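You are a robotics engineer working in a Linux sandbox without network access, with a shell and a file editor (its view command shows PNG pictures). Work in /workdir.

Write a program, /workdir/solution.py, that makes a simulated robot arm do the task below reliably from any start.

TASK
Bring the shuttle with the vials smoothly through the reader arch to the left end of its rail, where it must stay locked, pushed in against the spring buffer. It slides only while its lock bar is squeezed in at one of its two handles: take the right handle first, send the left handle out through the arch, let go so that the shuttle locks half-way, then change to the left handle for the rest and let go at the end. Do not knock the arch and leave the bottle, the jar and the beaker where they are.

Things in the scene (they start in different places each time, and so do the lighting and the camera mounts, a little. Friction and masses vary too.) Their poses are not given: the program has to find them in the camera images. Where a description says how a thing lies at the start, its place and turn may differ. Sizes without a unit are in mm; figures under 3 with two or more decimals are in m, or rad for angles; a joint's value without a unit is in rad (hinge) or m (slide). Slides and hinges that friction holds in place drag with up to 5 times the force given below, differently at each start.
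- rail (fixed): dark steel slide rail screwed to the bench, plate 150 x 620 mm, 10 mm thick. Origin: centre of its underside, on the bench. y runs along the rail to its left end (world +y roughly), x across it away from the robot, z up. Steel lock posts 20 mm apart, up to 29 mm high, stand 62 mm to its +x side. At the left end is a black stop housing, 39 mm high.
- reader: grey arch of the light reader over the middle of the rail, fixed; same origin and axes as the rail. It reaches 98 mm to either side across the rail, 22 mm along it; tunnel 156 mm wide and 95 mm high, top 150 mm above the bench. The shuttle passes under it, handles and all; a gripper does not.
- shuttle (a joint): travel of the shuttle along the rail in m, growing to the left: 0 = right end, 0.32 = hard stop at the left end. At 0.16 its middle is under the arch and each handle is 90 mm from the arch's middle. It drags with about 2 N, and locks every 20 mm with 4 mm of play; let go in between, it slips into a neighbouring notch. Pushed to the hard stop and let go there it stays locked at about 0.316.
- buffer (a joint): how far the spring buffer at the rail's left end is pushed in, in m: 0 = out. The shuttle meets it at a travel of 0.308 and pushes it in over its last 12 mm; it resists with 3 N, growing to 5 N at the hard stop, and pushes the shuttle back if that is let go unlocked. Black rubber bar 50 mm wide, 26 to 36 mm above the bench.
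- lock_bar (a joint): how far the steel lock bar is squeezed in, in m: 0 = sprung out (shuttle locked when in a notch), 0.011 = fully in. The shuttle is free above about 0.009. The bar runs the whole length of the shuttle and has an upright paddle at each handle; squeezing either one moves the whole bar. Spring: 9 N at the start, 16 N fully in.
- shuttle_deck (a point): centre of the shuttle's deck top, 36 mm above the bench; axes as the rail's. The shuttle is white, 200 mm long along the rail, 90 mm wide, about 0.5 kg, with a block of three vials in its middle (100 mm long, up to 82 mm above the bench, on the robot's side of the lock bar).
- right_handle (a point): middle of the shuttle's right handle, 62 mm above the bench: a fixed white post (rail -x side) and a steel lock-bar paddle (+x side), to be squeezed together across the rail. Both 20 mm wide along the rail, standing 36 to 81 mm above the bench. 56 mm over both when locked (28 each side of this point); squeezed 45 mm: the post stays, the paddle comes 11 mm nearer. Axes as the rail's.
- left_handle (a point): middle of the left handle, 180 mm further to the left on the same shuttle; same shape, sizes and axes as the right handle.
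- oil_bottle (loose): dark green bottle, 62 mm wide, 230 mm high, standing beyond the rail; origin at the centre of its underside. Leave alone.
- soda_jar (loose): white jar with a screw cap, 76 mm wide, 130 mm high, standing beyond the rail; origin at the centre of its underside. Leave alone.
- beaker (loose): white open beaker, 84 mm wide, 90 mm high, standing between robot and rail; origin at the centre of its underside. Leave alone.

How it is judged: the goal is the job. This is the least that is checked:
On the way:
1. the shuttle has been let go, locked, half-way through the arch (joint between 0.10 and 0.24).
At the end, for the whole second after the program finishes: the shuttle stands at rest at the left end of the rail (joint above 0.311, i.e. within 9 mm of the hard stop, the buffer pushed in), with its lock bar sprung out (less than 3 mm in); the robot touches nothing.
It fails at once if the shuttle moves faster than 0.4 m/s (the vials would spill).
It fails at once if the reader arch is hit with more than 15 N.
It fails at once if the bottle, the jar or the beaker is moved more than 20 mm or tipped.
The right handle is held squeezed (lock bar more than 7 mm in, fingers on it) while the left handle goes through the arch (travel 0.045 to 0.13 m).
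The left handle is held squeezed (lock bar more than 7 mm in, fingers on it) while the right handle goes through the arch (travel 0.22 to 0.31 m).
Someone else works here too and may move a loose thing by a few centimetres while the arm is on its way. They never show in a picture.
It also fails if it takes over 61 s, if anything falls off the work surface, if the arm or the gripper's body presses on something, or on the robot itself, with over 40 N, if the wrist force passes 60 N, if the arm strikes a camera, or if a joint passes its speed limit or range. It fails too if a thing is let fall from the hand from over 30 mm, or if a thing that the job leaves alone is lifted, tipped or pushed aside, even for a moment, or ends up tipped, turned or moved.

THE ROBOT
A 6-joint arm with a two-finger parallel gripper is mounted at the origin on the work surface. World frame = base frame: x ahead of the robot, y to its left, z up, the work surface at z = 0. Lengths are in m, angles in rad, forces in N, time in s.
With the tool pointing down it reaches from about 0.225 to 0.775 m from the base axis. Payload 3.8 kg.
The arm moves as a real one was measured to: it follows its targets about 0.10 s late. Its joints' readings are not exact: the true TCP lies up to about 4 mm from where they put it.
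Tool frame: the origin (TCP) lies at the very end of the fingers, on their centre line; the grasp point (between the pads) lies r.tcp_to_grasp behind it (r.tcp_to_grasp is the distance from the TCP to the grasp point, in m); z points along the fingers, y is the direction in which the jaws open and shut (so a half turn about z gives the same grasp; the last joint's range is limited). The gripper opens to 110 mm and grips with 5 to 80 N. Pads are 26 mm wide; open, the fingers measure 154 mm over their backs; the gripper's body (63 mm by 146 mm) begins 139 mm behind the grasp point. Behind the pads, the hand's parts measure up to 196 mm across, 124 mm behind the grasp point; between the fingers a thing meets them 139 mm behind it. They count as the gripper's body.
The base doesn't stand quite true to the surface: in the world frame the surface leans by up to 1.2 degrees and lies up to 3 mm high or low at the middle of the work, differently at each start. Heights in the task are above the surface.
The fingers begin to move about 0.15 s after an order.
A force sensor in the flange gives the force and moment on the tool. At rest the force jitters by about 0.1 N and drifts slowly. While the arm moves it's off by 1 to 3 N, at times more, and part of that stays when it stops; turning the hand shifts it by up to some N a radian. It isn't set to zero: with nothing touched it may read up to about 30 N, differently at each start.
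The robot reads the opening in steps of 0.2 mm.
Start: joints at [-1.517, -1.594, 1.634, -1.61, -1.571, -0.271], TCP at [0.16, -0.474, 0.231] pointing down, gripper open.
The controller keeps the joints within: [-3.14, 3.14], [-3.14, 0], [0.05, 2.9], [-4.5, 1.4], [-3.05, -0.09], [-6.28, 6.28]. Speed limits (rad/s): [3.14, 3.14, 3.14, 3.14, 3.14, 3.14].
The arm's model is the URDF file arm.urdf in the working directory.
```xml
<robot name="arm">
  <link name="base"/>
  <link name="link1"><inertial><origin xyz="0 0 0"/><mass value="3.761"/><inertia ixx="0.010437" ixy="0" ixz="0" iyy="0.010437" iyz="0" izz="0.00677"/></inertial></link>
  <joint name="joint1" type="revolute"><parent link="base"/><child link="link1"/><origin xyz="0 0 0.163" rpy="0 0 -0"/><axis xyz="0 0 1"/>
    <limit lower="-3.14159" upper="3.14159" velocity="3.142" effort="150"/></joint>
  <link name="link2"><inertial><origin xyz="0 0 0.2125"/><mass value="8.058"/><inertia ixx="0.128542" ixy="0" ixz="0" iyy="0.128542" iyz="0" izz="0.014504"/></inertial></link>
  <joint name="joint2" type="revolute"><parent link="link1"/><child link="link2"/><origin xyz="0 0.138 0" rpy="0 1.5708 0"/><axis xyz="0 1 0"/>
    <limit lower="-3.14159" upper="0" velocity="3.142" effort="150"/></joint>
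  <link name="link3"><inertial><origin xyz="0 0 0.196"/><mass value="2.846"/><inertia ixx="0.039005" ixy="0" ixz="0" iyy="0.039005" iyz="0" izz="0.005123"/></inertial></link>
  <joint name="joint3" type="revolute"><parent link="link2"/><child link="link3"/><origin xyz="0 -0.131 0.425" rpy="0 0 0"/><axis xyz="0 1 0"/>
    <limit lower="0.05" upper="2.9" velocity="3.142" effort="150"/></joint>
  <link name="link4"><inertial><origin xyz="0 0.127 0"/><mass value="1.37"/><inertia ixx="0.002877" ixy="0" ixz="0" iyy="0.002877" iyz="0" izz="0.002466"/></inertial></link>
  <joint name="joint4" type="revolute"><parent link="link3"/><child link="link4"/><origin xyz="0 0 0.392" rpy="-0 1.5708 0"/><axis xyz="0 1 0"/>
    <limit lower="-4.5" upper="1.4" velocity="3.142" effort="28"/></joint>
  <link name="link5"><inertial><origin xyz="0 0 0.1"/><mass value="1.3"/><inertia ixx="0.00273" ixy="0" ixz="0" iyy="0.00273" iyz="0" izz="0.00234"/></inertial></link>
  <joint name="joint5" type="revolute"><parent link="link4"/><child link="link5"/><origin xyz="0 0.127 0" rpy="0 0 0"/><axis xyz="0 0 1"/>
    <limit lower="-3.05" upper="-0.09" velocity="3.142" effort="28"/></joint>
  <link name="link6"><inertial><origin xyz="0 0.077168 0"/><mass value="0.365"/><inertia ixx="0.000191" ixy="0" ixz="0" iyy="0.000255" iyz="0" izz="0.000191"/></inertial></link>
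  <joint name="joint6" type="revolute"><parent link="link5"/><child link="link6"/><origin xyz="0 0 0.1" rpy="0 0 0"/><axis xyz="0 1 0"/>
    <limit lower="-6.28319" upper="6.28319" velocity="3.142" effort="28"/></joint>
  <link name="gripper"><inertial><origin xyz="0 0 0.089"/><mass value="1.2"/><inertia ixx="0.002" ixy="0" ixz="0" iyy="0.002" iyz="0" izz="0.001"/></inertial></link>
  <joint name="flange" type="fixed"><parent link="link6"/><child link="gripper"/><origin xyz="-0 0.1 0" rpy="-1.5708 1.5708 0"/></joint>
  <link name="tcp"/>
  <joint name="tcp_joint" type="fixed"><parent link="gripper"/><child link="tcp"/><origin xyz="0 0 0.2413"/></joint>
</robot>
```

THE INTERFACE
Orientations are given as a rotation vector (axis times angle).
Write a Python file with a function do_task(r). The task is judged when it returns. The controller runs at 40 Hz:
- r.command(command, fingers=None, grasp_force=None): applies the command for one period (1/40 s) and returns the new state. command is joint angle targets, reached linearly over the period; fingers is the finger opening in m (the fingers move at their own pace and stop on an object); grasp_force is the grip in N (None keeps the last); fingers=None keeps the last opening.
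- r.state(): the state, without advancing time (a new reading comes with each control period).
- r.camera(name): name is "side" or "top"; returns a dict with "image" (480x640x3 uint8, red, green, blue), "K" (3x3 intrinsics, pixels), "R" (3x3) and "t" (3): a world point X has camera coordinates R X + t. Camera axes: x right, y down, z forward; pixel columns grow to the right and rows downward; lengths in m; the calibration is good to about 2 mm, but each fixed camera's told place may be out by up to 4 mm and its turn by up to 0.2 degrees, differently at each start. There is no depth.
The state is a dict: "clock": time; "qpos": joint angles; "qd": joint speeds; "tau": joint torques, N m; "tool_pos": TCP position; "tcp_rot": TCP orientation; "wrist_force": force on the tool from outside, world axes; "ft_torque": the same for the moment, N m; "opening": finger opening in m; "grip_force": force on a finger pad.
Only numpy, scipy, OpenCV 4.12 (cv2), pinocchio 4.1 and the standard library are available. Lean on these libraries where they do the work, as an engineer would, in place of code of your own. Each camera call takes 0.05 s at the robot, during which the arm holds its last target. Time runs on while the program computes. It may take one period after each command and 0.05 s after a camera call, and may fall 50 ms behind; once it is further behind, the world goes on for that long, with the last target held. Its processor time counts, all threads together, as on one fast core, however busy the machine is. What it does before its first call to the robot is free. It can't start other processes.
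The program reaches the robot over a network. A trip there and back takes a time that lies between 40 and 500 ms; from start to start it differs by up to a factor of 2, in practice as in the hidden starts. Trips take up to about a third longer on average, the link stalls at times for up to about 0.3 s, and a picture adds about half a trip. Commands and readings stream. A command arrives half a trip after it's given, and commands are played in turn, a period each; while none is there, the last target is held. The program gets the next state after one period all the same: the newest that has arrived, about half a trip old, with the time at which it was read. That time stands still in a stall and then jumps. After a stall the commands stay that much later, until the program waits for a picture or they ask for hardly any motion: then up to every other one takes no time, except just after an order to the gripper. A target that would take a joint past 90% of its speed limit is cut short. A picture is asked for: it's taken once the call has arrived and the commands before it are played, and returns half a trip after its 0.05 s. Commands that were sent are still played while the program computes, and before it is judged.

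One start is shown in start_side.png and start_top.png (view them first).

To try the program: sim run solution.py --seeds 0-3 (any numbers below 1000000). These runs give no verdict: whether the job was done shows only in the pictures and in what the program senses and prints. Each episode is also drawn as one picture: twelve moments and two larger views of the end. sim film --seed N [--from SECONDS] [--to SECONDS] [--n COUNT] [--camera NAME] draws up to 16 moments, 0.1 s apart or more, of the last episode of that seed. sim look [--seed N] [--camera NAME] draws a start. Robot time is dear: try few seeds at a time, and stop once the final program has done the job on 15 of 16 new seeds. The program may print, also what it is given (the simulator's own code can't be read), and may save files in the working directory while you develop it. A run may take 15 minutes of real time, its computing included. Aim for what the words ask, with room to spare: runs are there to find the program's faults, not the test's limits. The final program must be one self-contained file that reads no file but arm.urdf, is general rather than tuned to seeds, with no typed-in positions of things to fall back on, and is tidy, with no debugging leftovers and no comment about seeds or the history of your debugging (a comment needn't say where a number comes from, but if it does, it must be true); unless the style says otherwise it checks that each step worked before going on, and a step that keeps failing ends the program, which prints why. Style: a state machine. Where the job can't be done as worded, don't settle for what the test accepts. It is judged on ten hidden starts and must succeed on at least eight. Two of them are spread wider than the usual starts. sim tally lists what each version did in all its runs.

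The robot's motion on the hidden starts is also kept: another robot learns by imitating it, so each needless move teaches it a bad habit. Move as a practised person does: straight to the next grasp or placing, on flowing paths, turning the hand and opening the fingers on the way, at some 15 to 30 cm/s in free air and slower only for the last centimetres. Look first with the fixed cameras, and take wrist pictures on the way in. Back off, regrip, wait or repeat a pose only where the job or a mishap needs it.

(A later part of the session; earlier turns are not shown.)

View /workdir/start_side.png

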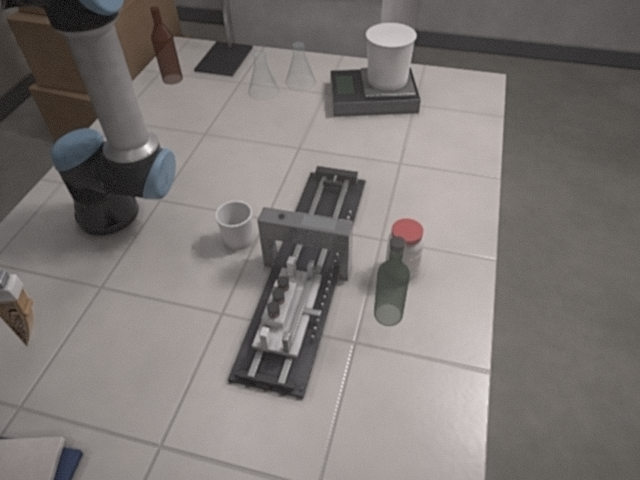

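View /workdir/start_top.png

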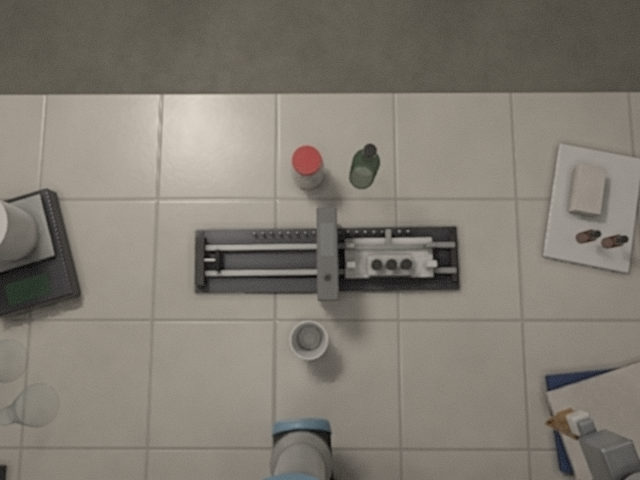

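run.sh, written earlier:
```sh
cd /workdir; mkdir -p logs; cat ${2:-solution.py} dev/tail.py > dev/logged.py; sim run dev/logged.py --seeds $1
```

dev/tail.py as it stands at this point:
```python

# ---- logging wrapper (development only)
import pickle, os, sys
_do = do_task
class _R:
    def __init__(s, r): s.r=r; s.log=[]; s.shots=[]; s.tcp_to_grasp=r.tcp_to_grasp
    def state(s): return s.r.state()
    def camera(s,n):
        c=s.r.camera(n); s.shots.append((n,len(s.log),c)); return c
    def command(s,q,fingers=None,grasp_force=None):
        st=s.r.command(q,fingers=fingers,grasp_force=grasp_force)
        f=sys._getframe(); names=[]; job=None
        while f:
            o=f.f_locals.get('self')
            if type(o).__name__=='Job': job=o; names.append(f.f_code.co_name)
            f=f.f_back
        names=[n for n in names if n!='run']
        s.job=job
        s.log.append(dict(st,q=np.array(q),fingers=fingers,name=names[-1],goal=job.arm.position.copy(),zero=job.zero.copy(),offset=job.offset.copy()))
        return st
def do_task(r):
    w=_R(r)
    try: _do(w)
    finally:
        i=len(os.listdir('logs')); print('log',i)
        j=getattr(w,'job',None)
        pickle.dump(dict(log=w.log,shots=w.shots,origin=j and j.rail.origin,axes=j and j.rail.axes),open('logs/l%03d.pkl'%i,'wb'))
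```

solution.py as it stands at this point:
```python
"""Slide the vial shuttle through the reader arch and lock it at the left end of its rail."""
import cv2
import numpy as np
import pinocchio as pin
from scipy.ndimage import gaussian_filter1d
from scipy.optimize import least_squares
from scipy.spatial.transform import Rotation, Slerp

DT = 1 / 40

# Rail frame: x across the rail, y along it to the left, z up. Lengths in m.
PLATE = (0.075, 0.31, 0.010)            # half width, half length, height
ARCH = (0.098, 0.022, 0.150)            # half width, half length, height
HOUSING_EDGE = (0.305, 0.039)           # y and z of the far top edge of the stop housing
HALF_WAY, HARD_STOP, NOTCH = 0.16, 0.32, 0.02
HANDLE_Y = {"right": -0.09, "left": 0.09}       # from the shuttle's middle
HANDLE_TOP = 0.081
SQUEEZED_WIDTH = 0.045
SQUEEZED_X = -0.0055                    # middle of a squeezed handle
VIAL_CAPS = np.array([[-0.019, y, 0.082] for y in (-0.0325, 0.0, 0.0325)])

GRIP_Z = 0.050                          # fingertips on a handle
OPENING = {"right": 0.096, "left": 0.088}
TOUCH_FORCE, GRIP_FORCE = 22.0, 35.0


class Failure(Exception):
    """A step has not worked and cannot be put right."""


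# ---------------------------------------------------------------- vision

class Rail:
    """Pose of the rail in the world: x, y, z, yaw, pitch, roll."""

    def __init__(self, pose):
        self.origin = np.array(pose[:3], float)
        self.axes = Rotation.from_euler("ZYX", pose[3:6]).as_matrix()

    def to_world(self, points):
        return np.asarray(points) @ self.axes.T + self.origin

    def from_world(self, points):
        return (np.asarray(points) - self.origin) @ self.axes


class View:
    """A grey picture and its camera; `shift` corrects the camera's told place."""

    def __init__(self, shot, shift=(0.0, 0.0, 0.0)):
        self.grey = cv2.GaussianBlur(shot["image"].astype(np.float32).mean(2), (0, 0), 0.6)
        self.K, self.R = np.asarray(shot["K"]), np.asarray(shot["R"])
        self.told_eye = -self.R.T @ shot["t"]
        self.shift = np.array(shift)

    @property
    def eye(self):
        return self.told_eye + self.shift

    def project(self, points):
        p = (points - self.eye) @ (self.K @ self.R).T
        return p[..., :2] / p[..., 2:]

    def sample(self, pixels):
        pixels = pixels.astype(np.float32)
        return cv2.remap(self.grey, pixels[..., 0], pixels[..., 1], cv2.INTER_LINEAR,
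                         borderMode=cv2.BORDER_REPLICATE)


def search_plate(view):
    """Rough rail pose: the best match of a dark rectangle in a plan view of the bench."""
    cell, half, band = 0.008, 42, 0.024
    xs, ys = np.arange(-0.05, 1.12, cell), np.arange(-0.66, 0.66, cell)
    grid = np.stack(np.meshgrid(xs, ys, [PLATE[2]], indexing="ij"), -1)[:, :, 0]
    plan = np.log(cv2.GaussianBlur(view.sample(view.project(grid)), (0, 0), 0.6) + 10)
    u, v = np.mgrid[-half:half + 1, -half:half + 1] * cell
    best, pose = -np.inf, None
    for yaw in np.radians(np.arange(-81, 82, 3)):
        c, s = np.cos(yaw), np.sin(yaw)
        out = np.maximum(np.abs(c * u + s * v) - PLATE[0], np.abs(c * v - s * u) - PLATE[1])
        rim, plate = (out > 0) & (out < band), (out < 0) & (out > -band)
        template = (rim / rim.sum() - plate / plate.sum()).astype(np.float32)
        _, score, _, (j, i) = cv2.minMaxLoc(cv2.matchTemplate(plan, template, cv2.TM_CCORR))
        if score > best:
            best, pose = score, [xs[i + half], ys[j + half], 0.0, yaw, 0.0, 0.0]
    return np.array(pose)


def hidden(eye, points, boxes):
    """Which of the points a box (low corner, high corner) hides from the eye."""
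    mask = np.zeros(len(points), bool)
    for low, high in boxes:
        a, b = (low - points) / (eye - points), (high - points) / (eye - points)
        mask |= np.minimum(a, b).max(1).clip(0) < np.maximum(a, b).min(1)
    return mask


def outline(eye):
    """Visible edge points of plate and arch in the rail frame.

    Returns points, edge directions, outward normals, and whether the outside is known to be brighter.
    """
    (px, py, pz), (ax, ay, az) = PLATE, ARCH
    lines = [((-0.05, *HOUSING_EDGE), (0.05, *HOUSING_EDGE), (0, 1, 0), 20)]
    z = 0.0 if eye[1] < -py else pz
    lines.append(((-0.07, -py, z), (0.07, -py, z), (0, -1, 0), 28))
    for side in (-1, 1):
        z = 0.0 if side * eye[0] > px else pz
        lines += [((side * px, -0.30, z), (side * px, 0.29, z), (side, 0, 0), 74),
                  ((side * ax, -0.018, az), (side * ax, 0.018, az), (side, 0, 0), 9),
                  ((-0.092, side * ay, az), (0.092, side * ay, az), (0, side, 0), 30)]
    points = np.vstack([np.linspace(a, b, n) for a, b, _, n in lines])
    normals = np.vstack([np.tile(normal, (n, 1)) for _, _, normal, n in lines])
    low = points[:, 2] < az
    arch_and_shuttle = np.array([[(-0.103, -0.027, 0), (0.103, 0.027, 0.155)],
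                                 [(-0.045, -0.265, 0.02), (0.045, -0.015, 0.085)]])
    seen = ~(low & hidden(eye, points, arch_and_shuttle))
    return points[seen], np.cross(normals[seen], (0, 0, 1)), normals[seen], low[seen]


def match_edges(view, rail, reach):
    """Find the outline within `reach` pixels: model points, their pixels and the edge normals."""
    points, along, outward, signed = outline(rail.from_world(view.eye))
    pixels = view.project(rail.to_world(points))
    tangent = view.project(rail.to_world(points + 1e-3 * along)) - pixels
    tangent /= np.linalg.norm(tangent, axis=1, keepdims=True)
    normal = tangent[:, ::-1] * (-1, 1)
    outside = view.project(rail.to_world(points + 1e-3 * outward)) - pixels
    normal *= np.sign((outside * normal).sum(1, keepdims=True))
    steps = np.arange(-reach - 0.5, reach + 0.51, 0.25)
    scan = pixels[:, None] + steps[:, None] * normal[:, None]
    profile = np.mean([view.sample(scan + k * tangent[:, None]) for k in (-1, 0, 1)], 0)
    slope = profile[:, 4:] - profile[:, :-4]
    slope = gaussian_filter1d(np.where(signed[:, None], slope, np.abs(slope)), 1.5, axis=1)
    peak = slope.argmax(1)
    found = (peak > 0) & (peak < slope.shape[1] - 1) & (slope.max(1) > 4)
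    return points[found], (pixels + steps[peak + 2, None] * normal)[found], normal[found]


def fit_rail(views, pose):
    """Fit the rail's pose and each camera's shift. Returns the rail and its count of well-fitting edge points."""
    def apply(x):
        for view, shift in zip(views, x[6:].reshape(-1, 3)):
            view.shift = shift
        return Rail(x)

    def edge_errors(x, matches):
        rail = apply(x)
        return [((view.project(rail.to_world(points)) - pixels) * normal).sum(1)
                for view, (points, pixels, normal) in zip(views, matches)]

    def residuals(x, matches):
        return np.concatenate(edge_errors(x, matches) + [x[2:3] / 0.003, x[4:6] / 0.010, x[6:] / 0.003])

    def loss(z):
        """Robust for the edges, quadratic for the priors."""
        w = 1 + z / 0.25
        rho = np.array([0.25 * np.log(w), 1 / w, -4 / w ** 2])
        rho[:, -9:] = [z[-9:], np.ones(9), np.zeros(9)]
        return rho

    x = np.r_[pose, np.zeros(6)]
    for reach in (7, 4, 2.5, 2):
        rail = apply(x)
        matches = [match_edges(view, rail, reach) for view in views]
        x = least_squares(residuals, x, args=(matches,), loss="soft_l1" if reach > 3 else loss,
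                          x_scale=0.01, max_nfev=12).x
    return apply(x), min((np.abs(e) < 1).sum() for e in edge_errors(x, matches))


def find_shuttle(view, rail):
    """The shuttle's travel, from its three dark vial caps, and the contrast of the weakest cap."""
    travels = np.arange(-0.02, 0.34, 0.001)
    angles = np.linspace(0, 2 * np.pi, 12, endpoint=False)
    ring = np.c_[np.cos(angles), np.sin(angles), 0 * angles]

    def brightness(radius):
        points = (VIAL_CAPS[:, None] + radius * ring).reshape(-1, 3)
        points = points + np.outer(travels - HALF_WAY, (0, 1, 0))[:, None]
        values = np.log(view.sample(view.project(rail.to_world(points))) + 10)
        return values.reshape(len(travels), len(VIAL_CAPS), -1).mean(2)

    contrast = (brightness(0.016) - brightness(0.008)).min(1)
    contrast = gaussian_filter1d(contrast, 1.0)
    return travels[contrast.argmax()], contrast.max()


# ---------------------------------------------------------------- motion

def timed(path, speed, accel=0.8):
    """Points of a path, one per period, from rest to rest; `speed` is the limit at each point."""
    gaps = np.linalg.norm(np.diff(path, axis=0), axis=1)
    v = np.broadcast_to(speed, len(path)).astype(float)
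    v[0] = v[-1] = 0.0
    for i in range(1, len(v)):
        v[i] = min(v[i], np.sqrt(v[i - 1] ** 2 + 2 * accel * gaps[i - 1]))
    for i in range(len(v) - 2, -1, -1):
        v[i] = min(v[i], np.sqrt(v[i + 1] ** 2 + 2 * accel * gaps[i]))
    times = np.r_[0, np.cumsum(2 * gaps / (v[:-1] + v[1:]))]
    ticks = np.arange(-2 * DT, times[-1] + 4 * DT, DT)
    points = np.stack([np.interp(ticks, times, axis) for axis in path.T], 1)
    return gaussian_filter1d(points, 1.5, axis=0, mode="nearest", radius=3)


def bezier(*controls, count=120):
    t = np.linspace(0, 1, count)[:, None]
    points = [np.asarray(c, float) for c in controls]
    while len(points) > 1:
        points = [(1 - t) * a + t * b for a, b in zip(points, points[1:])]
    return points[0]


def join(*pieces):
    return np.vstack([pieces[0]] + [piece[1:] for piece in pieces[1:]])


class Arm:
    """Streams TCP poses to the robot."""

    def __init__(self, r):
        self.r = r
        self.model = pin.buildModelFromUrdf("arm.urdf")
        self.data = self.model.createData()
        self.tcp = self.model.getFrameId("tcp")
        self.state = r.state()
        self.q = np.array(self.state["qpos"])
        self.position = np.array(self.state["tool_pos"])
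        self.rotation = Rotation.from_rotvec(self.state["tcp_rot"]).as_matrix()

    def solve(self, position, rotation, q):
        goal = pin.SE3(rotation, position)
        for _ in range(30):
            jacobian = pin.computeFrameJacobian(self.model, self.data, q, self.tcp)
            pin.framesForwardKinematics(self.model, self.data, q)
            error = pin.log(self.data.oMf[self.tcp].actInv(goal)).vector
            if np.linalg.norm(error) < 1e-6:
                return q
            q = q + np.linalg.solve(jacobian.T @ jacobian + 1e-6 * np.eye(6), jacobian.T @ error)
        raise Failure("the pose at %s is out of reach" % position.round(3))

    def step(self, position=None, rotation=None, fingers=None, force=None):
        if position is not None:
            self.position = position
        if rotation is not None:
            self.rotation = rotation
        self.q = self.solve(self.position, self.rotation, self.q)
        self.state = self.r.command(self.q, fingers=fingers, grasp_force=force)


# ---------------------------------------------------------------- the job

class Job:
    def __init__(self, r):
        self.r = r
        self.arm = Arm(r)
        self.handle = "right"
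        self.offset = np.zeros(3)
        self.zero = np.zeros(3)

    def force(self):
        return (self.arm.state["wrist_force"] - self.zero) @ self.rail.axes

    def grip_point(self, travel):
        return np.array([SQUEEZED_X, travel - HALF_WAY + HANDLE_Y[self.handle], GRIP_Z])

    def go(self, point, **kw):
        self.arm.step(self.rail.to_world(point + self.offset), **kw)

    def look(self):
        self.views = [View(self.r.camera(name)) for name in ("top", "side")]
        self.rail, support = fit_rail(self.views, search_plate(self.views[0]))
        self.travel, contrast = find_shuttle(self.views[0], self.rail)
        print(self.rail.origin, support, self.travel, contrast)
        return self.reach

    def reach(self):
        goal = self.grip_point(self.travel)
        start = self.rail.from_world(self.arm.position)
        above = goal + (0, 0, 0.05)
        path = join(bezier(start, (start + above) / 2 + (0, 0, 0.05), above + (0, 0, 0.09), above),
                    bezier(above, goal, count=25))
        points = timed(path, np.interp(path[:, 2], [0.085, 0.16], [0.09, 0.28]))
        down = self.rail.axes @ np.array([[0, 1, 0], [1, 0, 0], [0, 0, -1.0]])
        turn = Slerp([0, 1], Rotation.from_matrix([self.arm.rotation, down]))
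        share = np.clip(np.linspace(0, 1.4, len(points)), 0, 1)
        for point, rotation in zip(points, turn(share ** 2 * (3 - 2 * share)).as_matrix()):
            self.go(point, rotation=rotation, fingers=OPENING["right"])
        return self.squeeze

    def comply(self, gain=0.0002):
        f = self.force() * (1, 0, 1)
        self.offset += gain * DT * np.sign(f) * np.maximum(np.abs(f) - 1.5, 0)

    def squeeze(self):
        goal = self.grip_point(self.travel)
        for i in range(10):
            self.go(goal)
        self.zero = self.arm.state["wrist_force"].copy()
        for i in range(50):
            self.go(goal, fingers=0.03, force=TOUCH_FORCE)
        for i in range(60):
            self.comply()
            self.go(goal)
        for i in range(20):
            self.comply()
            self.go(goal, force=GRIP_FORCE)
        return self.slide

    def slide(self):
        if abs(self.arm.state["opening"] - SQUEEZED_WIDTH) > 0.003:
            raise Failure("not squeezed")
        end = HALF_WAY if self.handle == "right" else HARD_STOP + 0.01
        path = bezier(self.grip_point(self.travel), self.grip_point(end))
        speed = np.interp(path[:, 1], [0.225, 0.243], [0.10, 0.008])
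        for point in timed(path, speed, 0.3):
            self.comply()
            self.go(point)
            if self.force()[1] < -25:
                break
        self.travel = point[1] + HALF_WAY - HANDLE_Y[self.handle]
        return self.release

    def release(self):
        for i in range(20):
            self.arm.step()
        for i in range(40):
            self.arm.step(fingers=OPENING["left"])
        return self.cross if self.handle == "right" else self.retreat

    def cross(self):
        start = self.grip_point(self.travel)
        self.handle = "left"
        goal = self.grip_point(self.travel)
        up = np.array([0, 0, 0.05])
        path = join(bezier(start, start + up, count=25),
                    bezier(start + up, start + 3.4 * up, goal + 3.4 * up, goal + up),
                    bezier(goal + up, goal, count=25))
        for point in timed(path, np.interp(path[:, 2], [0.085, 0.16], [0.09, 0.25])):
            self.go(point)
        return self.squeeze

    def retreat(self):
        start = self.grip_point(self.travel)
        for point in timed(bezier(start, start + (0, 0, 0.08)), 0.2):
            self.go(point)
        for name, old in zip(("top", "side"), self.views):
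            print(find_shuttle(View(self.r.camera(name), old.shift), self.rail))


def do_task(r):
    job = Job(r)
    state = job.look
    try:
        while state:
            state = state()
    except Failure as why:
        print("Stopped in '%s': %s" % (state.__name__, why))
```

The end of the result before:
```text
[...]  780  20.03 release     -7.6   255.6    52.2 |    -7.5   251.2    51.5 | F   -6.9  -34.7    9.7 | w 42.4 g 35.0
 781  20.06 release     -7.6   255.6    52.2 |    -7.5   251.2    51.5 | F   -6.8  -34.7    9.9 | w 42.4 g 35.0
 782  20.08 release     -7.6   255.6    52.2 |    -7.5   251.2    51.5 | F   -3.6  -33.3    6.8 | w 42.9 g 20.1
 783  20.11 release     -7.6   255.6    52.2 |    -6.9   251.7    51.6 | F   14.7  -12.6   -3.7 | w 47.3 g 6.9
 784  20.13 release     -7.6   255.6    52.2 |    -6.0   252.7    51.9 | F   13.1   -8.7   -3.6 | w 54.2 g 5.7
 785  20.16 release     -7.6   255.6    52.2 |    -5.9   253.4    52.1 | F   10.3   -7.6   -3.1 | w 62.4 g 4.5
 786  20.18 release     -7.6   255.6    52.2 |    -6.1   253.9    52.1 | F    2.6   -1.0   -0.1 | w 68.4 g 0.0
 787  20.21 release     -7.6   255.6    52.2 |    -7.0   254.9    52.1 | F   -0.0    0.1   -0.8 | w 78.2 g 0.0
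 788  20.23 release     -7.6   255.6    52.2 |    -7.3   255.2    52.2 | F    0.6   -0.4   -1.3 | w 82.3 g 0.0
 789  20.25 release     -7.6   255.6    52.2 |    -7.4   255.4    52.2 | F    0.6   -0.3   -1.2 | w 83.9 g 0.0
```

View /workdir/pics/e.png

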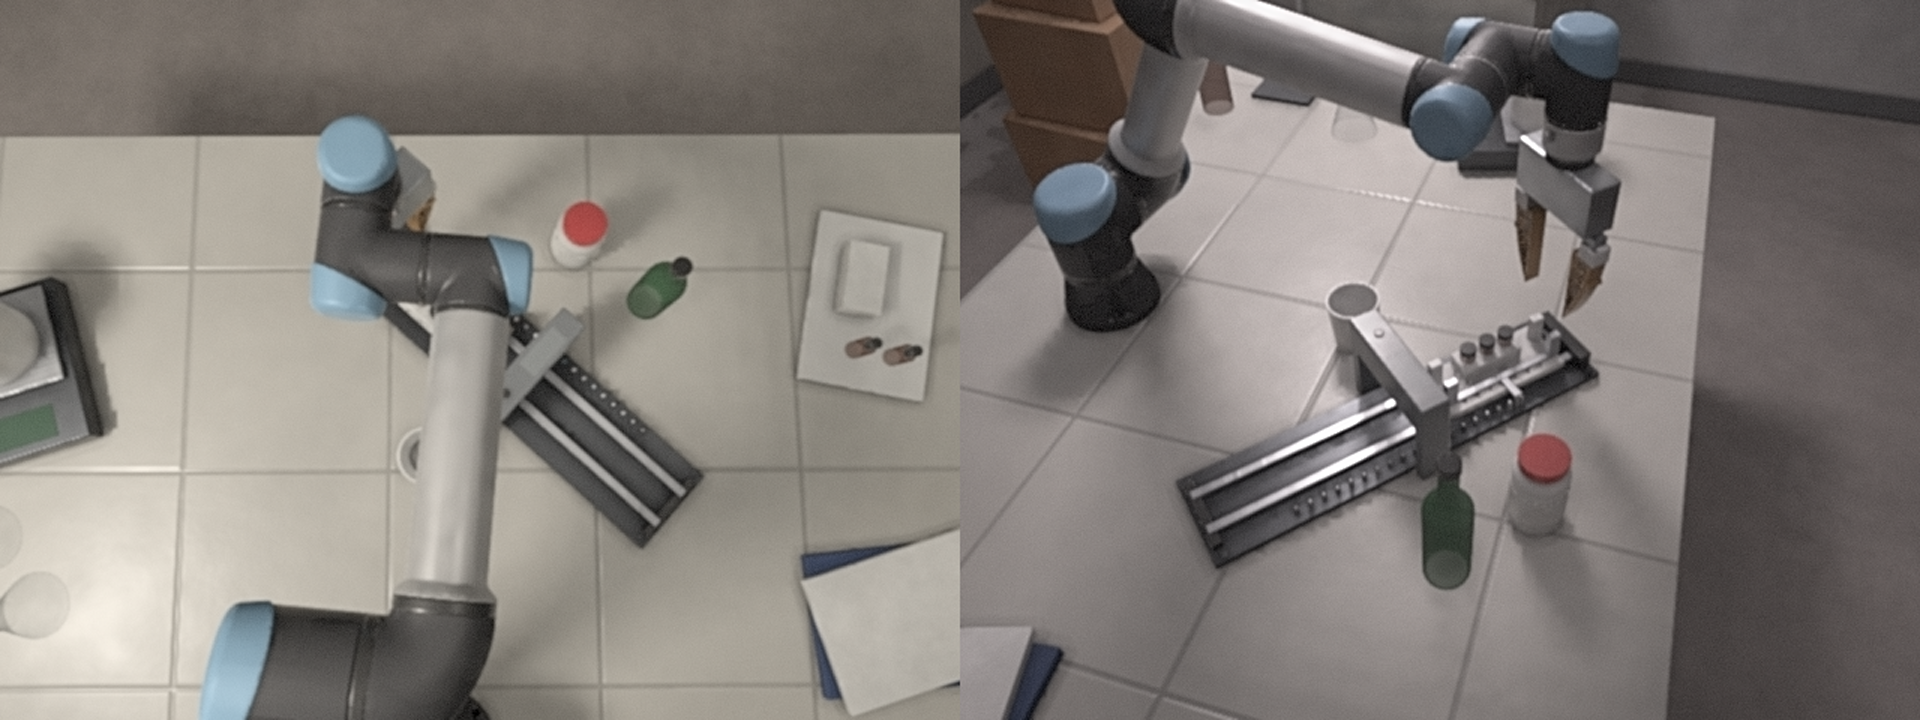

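```bash
cd /workdir; python3 - <<'E'
s=open('solution.py').read()
vision=s[s.index('# ---------------------------------------------------------------- vision'):s.index('# ---------------------------------------------------------------- the job')]
head='''"""Slide the vial shuttle through the reader arch and lock it at the left end of its rail.

A state machine:
    LOOK -> REACH -> SQUEEZE -> SLIDE -> RELEASE                       (right handle)
         -> CROSS -> SQUEEZE -> SLIDE -> PUSH -> RELEASE -> RETREAT    (left handle)
The fixed cameras give the rail's pose and the shuttle's place; from the first grip on, the wrist
force and the fingers correct and check the work. Below the height of the loose things the hand
stays over the rail, which keeps it clear of them.
"""
from collections import Counter, deque
from enum import Enum, auto

import cv2
import numpy as np
import pinocchio as pin
from scipy.ndimage import gaussian_filter1d
from scipy.optimize import least_squares
from scipy.spatial.transform import Rotation, Slerp

DT = 1 / 40

# Shapes in the rail frame: x across the rail, y along it to the left, z up. Units: m, s, N.
PLATE = (0.075, 0.31, 0.010)            # half width, half length, height
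ARCH = (0.098, 0.022, 0.150)            # half width, half length, height
HOUSING_EDGE = (0.305, 0.039)           # y and z of the far top edge of the stop housing
VIAL_CAPS = np.array([[-0.019, y, 0.082] for y in (-0.0325, 0.0, 0.0325)])  # on the shuttle
HANDLE_Y = {"right": -0.09, "left": 0.09}                                   # on the shuttle
HANDLE_TOP = 0.081
SQUEEZED_X = -0.0055                    # middle of a squeezed handle
HALF_WAY, HARD_STOP, NOTCH = 0.16, 0.32, 0.02
BUFFER_FORCE = 5.0

# Vision
MIN_EDGE_POINTS = 100
MIN_CAP_CONTRAST = 0.25

# Hand
HAND_DOWN = np.array([[0.0, 1, 0], [1, 0, 0], [0, 0, -1]])      # jaws across the rail
GRIP_Z = 0.050                          # height of the fingertips on a handle
WIDE, CLEAR, SHUT = 0.096, 0.088, 0.034  # openings: before the first grip, after it, when gripping
SQUEEZED = 0.043                        # opening read on a squeezed handle; the pads give a little
SQUEEZED_RANGE = (0.039, 0.0445)
SPRINGING_RANGE = (0.050, 0.059)        # openings at which a free paddle still presses on its finger
FINGER_SPEED = 0.16
TOUCH_FORCE, GRIP_FORCE = 20.0, 32.0

# Motion
AIR_SPEED, NEAR_SPEED = 0.28, 0.09
SLIDE_SPEED, SLIDE_ACCEL = 0.12, 0.25
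PUSH_SPEED, CREEP_SPEED = 0.012, 0.002
PUSH_ZONE = 0.007                       # slow stretch before the expected hard stop
PUSH_LEAD = 0.0035                      # how far the target may run ahead of the hand there
STOP_WINDOW = 0.010                     # how far from its expected place the stop may be met
STOP_MARGIN = 6.0                       # force beyond drag and buffer that marks the stop
BUMP_FORCE, JAM_FORCE = 15.0, 30.0
YIELD_GAIN, YIELD_DEADBAND = 0.00016, 1.5   # m/s per N, and N

RETRIES = 2


class Failure(Exception):
    """A step has not worked and cannot be put right."""


'''
vision=vision.replace("travels = np.arange(-0.02, 0.34, 0.001)","travels = np.arange(-0.015, 0.10, 0.001)").replace('"""The shuttle\'s travel, from','"""The shuttle\'s travel right of the arch, from')
vision=vision[:vision.index('class Arm:')]
tail='''def smoothstep(share):
    share = np.clip(share, 0, 1)
    return share ** 2 * (3 - 2 * share)


class Arm:
    """Streams TCP poses to the robot and keeps its readings."""

    def __init__(self, r):
        self.r = r
        self.model = pin.buildModelFromUrdf("arm.urdf")
        self.data = self.model.createData()
        self.tcp = self.model.getFrameId("tcp")
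        self.state = r.state()
        self.fresh = True
        self.forces = deque([self.state["wrist_force"]], maxlen=4)
        self.q = np.array(self.state["qpos"])
        self.position = np.array(self.state["tool_pos"])
        self.rotation = Rotation.from_rotvec(self.state["tcp_rot"]).as_matrix()

    def solve(self):
        """Joint angles for the present target pose, next to the last ones."""
        goal, q = pin.SE3(self.rotation, self.position), self.q
        for _ in range(30):
            jacobian = pin.computeFrameJacobian(self.model, self.data, q, self.tcp)
            pin.framesForwardKinematics(self.model, self.data, q)
            error = pin.log(self.data.oMf[self.tcp].actInv(goal)).vector
            if np.linalg.norm(error) < 1e-6:
                break
            q = q + np.linalg.solve(jacobian.T @ jacobian + 1e-6 * np.eye(6), jacobian.T @ error)
        else:
            raise Failure(f"the place {self.position.round(3)} is out of reach")
        if np.any(q < self.model.lowerPositionLimit) or np.any(q > self.model.upperPositionLimit):
            raise Failure(f"the place {self.position.round(3)} is beyond a joint's range")
        return q

    def step(self, position, fingers=None, grasp_force=None):
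        self.position = position
        self.q = self.solve()
        clock = self.state["clock"]
        self.state = self.r.command(self.q, fingers=fingers, grasp_force=grasp_force)
        self.fresh = self.state["clock"] > clock        # false while the link stalls
        if self.fresh:
            self.forces.append(self.state["wrist_force"])


# ---------------------------------------------------------------- the job

class State(Enum):
    LOOK = auto()
    REACH = auto()
    SQUEEZE = auto()
    SLIDE = auto()
    PUSH = auto()
    RELEASE = auto()
    CROSS = auto()
    RETREAT = auto()
    BACK_OFF = auto()
    DONE = auto()


class Job:
    """One method for each state; each returns the next state. Places are in the rail frame."""

    def __init__(self, r):
        self.r = r
        self.arm = Arm(r)
        self.home = self.arm.position, self.arm.rotation
        self.rail = None
        self.handle = "right"
        self.target = None          # where the TCP is told to be
        self.end = None             # y of the hand at the end of this handle's stretch
        self.zero = np.zeros(3)     # force reading with nothing touched
        self.drag = 0.0
        self.mishaps = Counter()

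    def run(self):
        steps = {State.LOOK: self.look, State.REACH: self.reach, State.SQUEEZE: self.squeeze,
                 State.SLIDE: self.slide, State.PUSH: self.push, State.RELEASE: self.release,
                 State.CROSS: self.cross, State.RETREAT: self.retreat, State.BACK_OFF: self.back_off}
        state = State.LOOK
        try:
            while state is not State.DONE:
                state = steps[state]()
            print("Done: the shuttle is locked at the left end.")
        except Failure as why:
            print(f"Stopped in {state.name} ({self.handle} handle): {why}.")

    def retry(self, why, state):
        self.mishaps[why] += 1
        if self.mishaps[why] > RETRIES:
            raise Failure(why)
        print(f"Trying again: {why}.")
        return state

    # Readings

    @property
    def hand(self):
        return self.rail.from_world(self.arm.state["tool_pos"])

    @property
    def force(self):
        return (self.arm.state["wrist_force"] - self.zero) @ self.rail.axes

    @property
    def opening(self):
        return self.arm.state["opening"]

    @property
    def squeezed(self):
        return SQUEEZED_RANGE[0] < self.opening < SQUEEZED_RANGE[1]

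    def tare(self):
        self.zero = np.mean(self.arm.forces, 0)

    # Moves

    def step(self, fingers=None, grasp_force=None):
        self.arm.step(self.rail.to_world(self.target), fingers, grasp_force)

    def comply(self):
        """Yield across the rail and in height, so that the rail guides the hand."""
        if self.arm.fresh:
            force = self.force * (1, 0, 1)
            excess = force - force.clip(-YIELD_DEADBAND, YIELD_DEADBAND)
            self.target = self.target + YIELD_GAIN * DT * excess

    def fly(self, path, rotation=None, fingers=None):
        """Follow a path through the air, turning on the way. False if the fingers bump coming down."""
        falling = np.gradient(path[:, 2]) < 0
        landing = np.interp(path[:, 2], [HANDLE_TOP, HANDLE_TOP + 0.07], [NEAR_SPEED, AIR_SPEED])
        points = timed(path, np.where(falling, landing, AIR_SPEED))
        ends = [self.arm.rotation, self.arm.rotation if rotation is None else rotation]
        turns = Slerp([0, 1], Rotation.from_matrix(ends))(smoothstep(np.linspace(0, 1.4, len(points))))
        been_high = False
        for self.target, self.arm.rotation in zip(points, turns.as_matrix()):
            self.step(fingers)
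            fingers = None
            if self.hand[2] > HANDLE_TOP + 0.015:
                been_high = True
                self.tare()
            elif been_high and self.force[2] > BUMP_FORCE:
                self.target = self.hand
                return False
        return True

    def descend_on(self, goal, curve, **hand):
        """Fly along a curve that ends above a handle and straight down from there."""
        if self.fly(join(curve, bezier(curve[-1], goal)), **hand):
            return State.SQUEEZE
        return self.retry("the fingers bumped coming down", State.BACK_OFF)

    def open_fingers(self):
        """Let go of the handle. True if the paddle followed its finger out."""
        order, followed = self.opening, True
        for _ in range(round(2.0 / DT)):
            order = min(order + FINGER_SPEED * DT, CLEAR) if order < 0.068 else CLEAR
            self.step(order)
            if SPRINGING_RANGE[0] < self.opening < SPRINGING_RANGE[1]:
                followed = self.arm.state["grip_force"] > 1.5
            if self.opening > 0.070:
                return followed
        raise Failure("the fingers do not open")

    # States

    def look(self):
        views = [View(self.r.camera(name)) for name in ("top", "side")]
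        self.rail, edge_points = fit_rail(views, search_plate(views[0]))
        if edge_points < MIN_EDGE_POINTS:
            return self.retry("the rail is not found", State.LOOK)
        travel, contrast = find_shuttle(views[0], self.rail)
        if contrast < MIN_CAP_CONTRAST:
            return self.retry("the shuttle is not found", State.LOOK)
        self.grip = np.array([SQUEEZED_X, travel - HALF_WAY + HANDLE_Y["right"], GRIP_Z])
        self.end = self.grip[1] + HALF_WAY - NOTCH * round(travel / NOTCH)
        print(f"Rail at {self.rail.origin.round(3)}, shuttle at travel {travel:.3f}.")
        return State.REACH

    def reach(self):
        start, above = self.rail.from_world(self.arm.position), self.grip + (0, 0, 0.05)
        curve = bezier(start, (start + above) / 2 + (0, 0, 0.05), above + (0, 0, 0.09), above)
        return self.descend_on(self.grip, curve, rotation=self.rail.axes @ HAND_DOWN, fingers=WIDE)

    def squeeze(self):
        order = self.opening
        for _ in range(round(2.0 / DT)):
            order = max(order - FINGER_SPEED * DT, SHUT)
            self.step(order, TOUCH_FORCE)
            if self.opening > 0.084:
                self.tare()
            if self.arm.state["grip_force"] > 0.9 * TOUCH_FORCE:
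                break
        else:
            return self.retry("the fingers missed the handle", State.BACK_OFF)

        # Fingers that stop short rest on one side only: the handle's middle is half the gap away.
        self.step(SHUT)
        gap = self.opening - SQUEEZED
        if gap > 0.001:
            start, shift = self.target, self.hand[0] + np.sign(self.force[0]) * gap / 2 - self.target[0]
            for share in smoothstep(np.linspace(0, 1, 9)[1:]):
                self.target = start + (share * shift, 0, 0)
                self.step()

        self.step(grasp_force=GRIP_FORCE if gap <= 0.001 else None)
        for _ in range(round(3.0 / DT)):
            if self.squeezed and abs(self.force[0]) < 12:
                self.step(grasp_force=GRIP_FORCE)
                return State.SLIDE
            if self.squeezed or abs(self.arm.state["qd"]).max() < 0.005:
                self.comply()
            self.step()
        return self.retry("the lock bar does not go in", State.BACK_OFF)

    def slide(self):
        last = self.handle == "left"
        goal, final_speed = (self.end - PUSH_ZONE, PUSH_SPEED) if last else (self.end, 0.0)
        speed, drags = 0.0, []
        while (remaining := goal - self.target[1]) > 1e-5:
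            speed = min(speed + SLIDE_ACCEL * DT, SLIDE_SPEED,
                        np.sqrt(final_speed ** 2 + 2 * SLIDE_ACCEL * remaining))
            self.target = self.target + (0, min(speed * DT, remaining), 0)
            self.comply()
            self.step()
            drags.append(-self.force[1])
            if not self.squeezed or drags[-1] > JAM_FORCE:
                self.target = self.hand
                return self.retry("the shuttle does not slide", State.BACK_OFF)
        if len(drags) > 20:
            self.drag = np.median(drags)
        return State.PUSH if last else State.RELEASE

    def push(self):
        """Press the shuttle into the buffer until the hard stop is felt."""
        for _ in range(round(6.0 / DT)):
            ahead = self.target[1] - self.hand[1]
            speed = np.interp(ahead, [PUSH_LEAD - 0.001, PUSH_LEAD], [PUSH_SPEED, CREEP_SPEED])
            self.target = self.target + (0, speed * DT, 0)
            self.comply()
            self.step()
            miss = self.hand[1] - self.end
            if miss > STOP_WINDOW or not self.squeezed:
                break
            if -self.force[1] > self.drag + BUFFER_FORCE + STOP_MARGIN and miss > -STOP_WINDOW:
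                print(f"Hard stop felt {1000 * miss:+.1f} mm from its expected place, "
                      f"with {-self.force[1]:.0f} N against a drag of {self.drag:.0f} N.")
                return State.RELEASE
            if -self.force[1] > JAM_FORCE:
                break
        self.target = self.hand
        return self.retry("the hard stop is not felt", State.BACK_OFF)

    def release(self):
        if not self.open_fingers():
            if self.handle == "right":
                self.end += NOTCH / 4
            return self.retry("the lock bar has not sprung out", State.SQUEEZE)
        print(f"Let go of the {self.handle} handle; the lock bar has sprung out.")
        return State.CROSS if self.handle == "right" else State.RETREAT

    def cross(self):
        start = self.target
        self.handle = "left"
        self.grip = start + (0, HANDLE_Y["left"] - HANDLE_Y["right"], 0)
        self.end = self.grip[1] + HARD_STOP - HALF_WAY
        above, high = np.array([0, 0, 0.05]), np.array([0, 0, 0.17])
        curve = join(bezier(start, start + above),
                     bezier(start + above, start + high, self.grip + high, self.grip + above))
        return self.descend_on(self.grip, curve)

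    def retreat(self):
        self.fly(bezier(self.target, self.target + (0, 0, 0.08)))
        for _ in range(round(1.0 / DT)):
            if self.hand[2] > HANDLE_TOP + 0.02:
                return State.DONE
            self.step()
        raise Failure("the hand does not come clear of the handle")

    def back_off(self):
        """After a mishap: let go and rise. Look afresh if the shuttle has not moved, else grip again."""
        self.open_fingers()
        start = self.target
        above = np.array([start[0], start[1], GRIP_Z + 0.06])
        if self.handle == "right" and abs(start[1] - self.grip[1]) < NOTCH / 2:
            home = self.rail.from_world(self.home[0])
            self.fly(join(bezier(start, above), bezier(above, above + (0, 0, 0.1), home)), self.home[1], WIDE)
            return State.LOOK
        self.fly(bezier(start, above), fingers=WIDE)
        return self.descend_on((start[0], start[1], self.grip[2]), above[None])


def do_task(r):
    Job(r).run()
'''
tail=tail.replace("        self.end = None  ","        self.grip = None            # where the TCP takes the present handle\n        self.end = None  ")
open('solution.py','w').write(head+vision+tail)
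E
sed -i 's/,offset=job.offset.copy()//' dev/tail.py
bash dev/run.sh 1-3
```

```text
seed 1: ran (15.41 s, 0.93 s of it while the program computed)
  peaks (forces smoothed over 0.04 s; joint_speed as a share of its limit): {'wrist_N': 23.36, 'joint_speed': 0.23}
  printed:
    Rail at [ 0.493  0.11  -0.002], shuttle at travel 0.016.
    Let go of the right handle; the lock bar has sprung out.
    Hard stop felt +3.8 mm from its expected place, with 17 N against a drag of 5 N.
    Let go of the left handle; the lock bar has sprung out.
    Done: the shuttle is locked at the left end.
    log 3
seed 2: ran (15.3 s, 0.96 s of it while the program computed)
  peaks (forces smoothed over 0.04 s; joint_speed as a share of its limit): {'wrist_N': 21.31, 'joint_speed': 0.23}
  printed:
    Rail at [ 0.461 -0.027 -0.002], shuttle at travel 0.017.
    Let go of the right handle; the lock bar has sprung out.
    Hard stop felt +3.3 mm from its expected place, with 14 N against a drag of 3 N.
    Let go of the left handle; the lock bar has sprung out.
    Done: the shuttle is locked at the left end.
    log 1
seed 3: ran (15.12 s, 0.79 s of it while the program computed)
  peaks (forces smoothed over 0.04 s; joint_speed as a share of its limit): {'wrist_N': 24.33, 'joint_speed': 0.32}
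  printed:
    Rail at [ 0.537 -0.041 -0.004], shuttle at travel 0.000.
    Let go of the right handle; the lock bar has sprung out.
    Hard stop felt +0.4 mm from its expected place, with 18 N against a drag of 7 N.
    Let go of the left handle; the lock bar has sprung out.
    Done: the shuttle is locked at the left end.
    log 2
seed 1 drawn, picture: /workdir/pics/film_16_1.png
seed 2 drawn, picture: /workdir/pics/film_16_2.png
seed 3 drawn, picture: /workdir/pics/film_16_3.png
3 run
```

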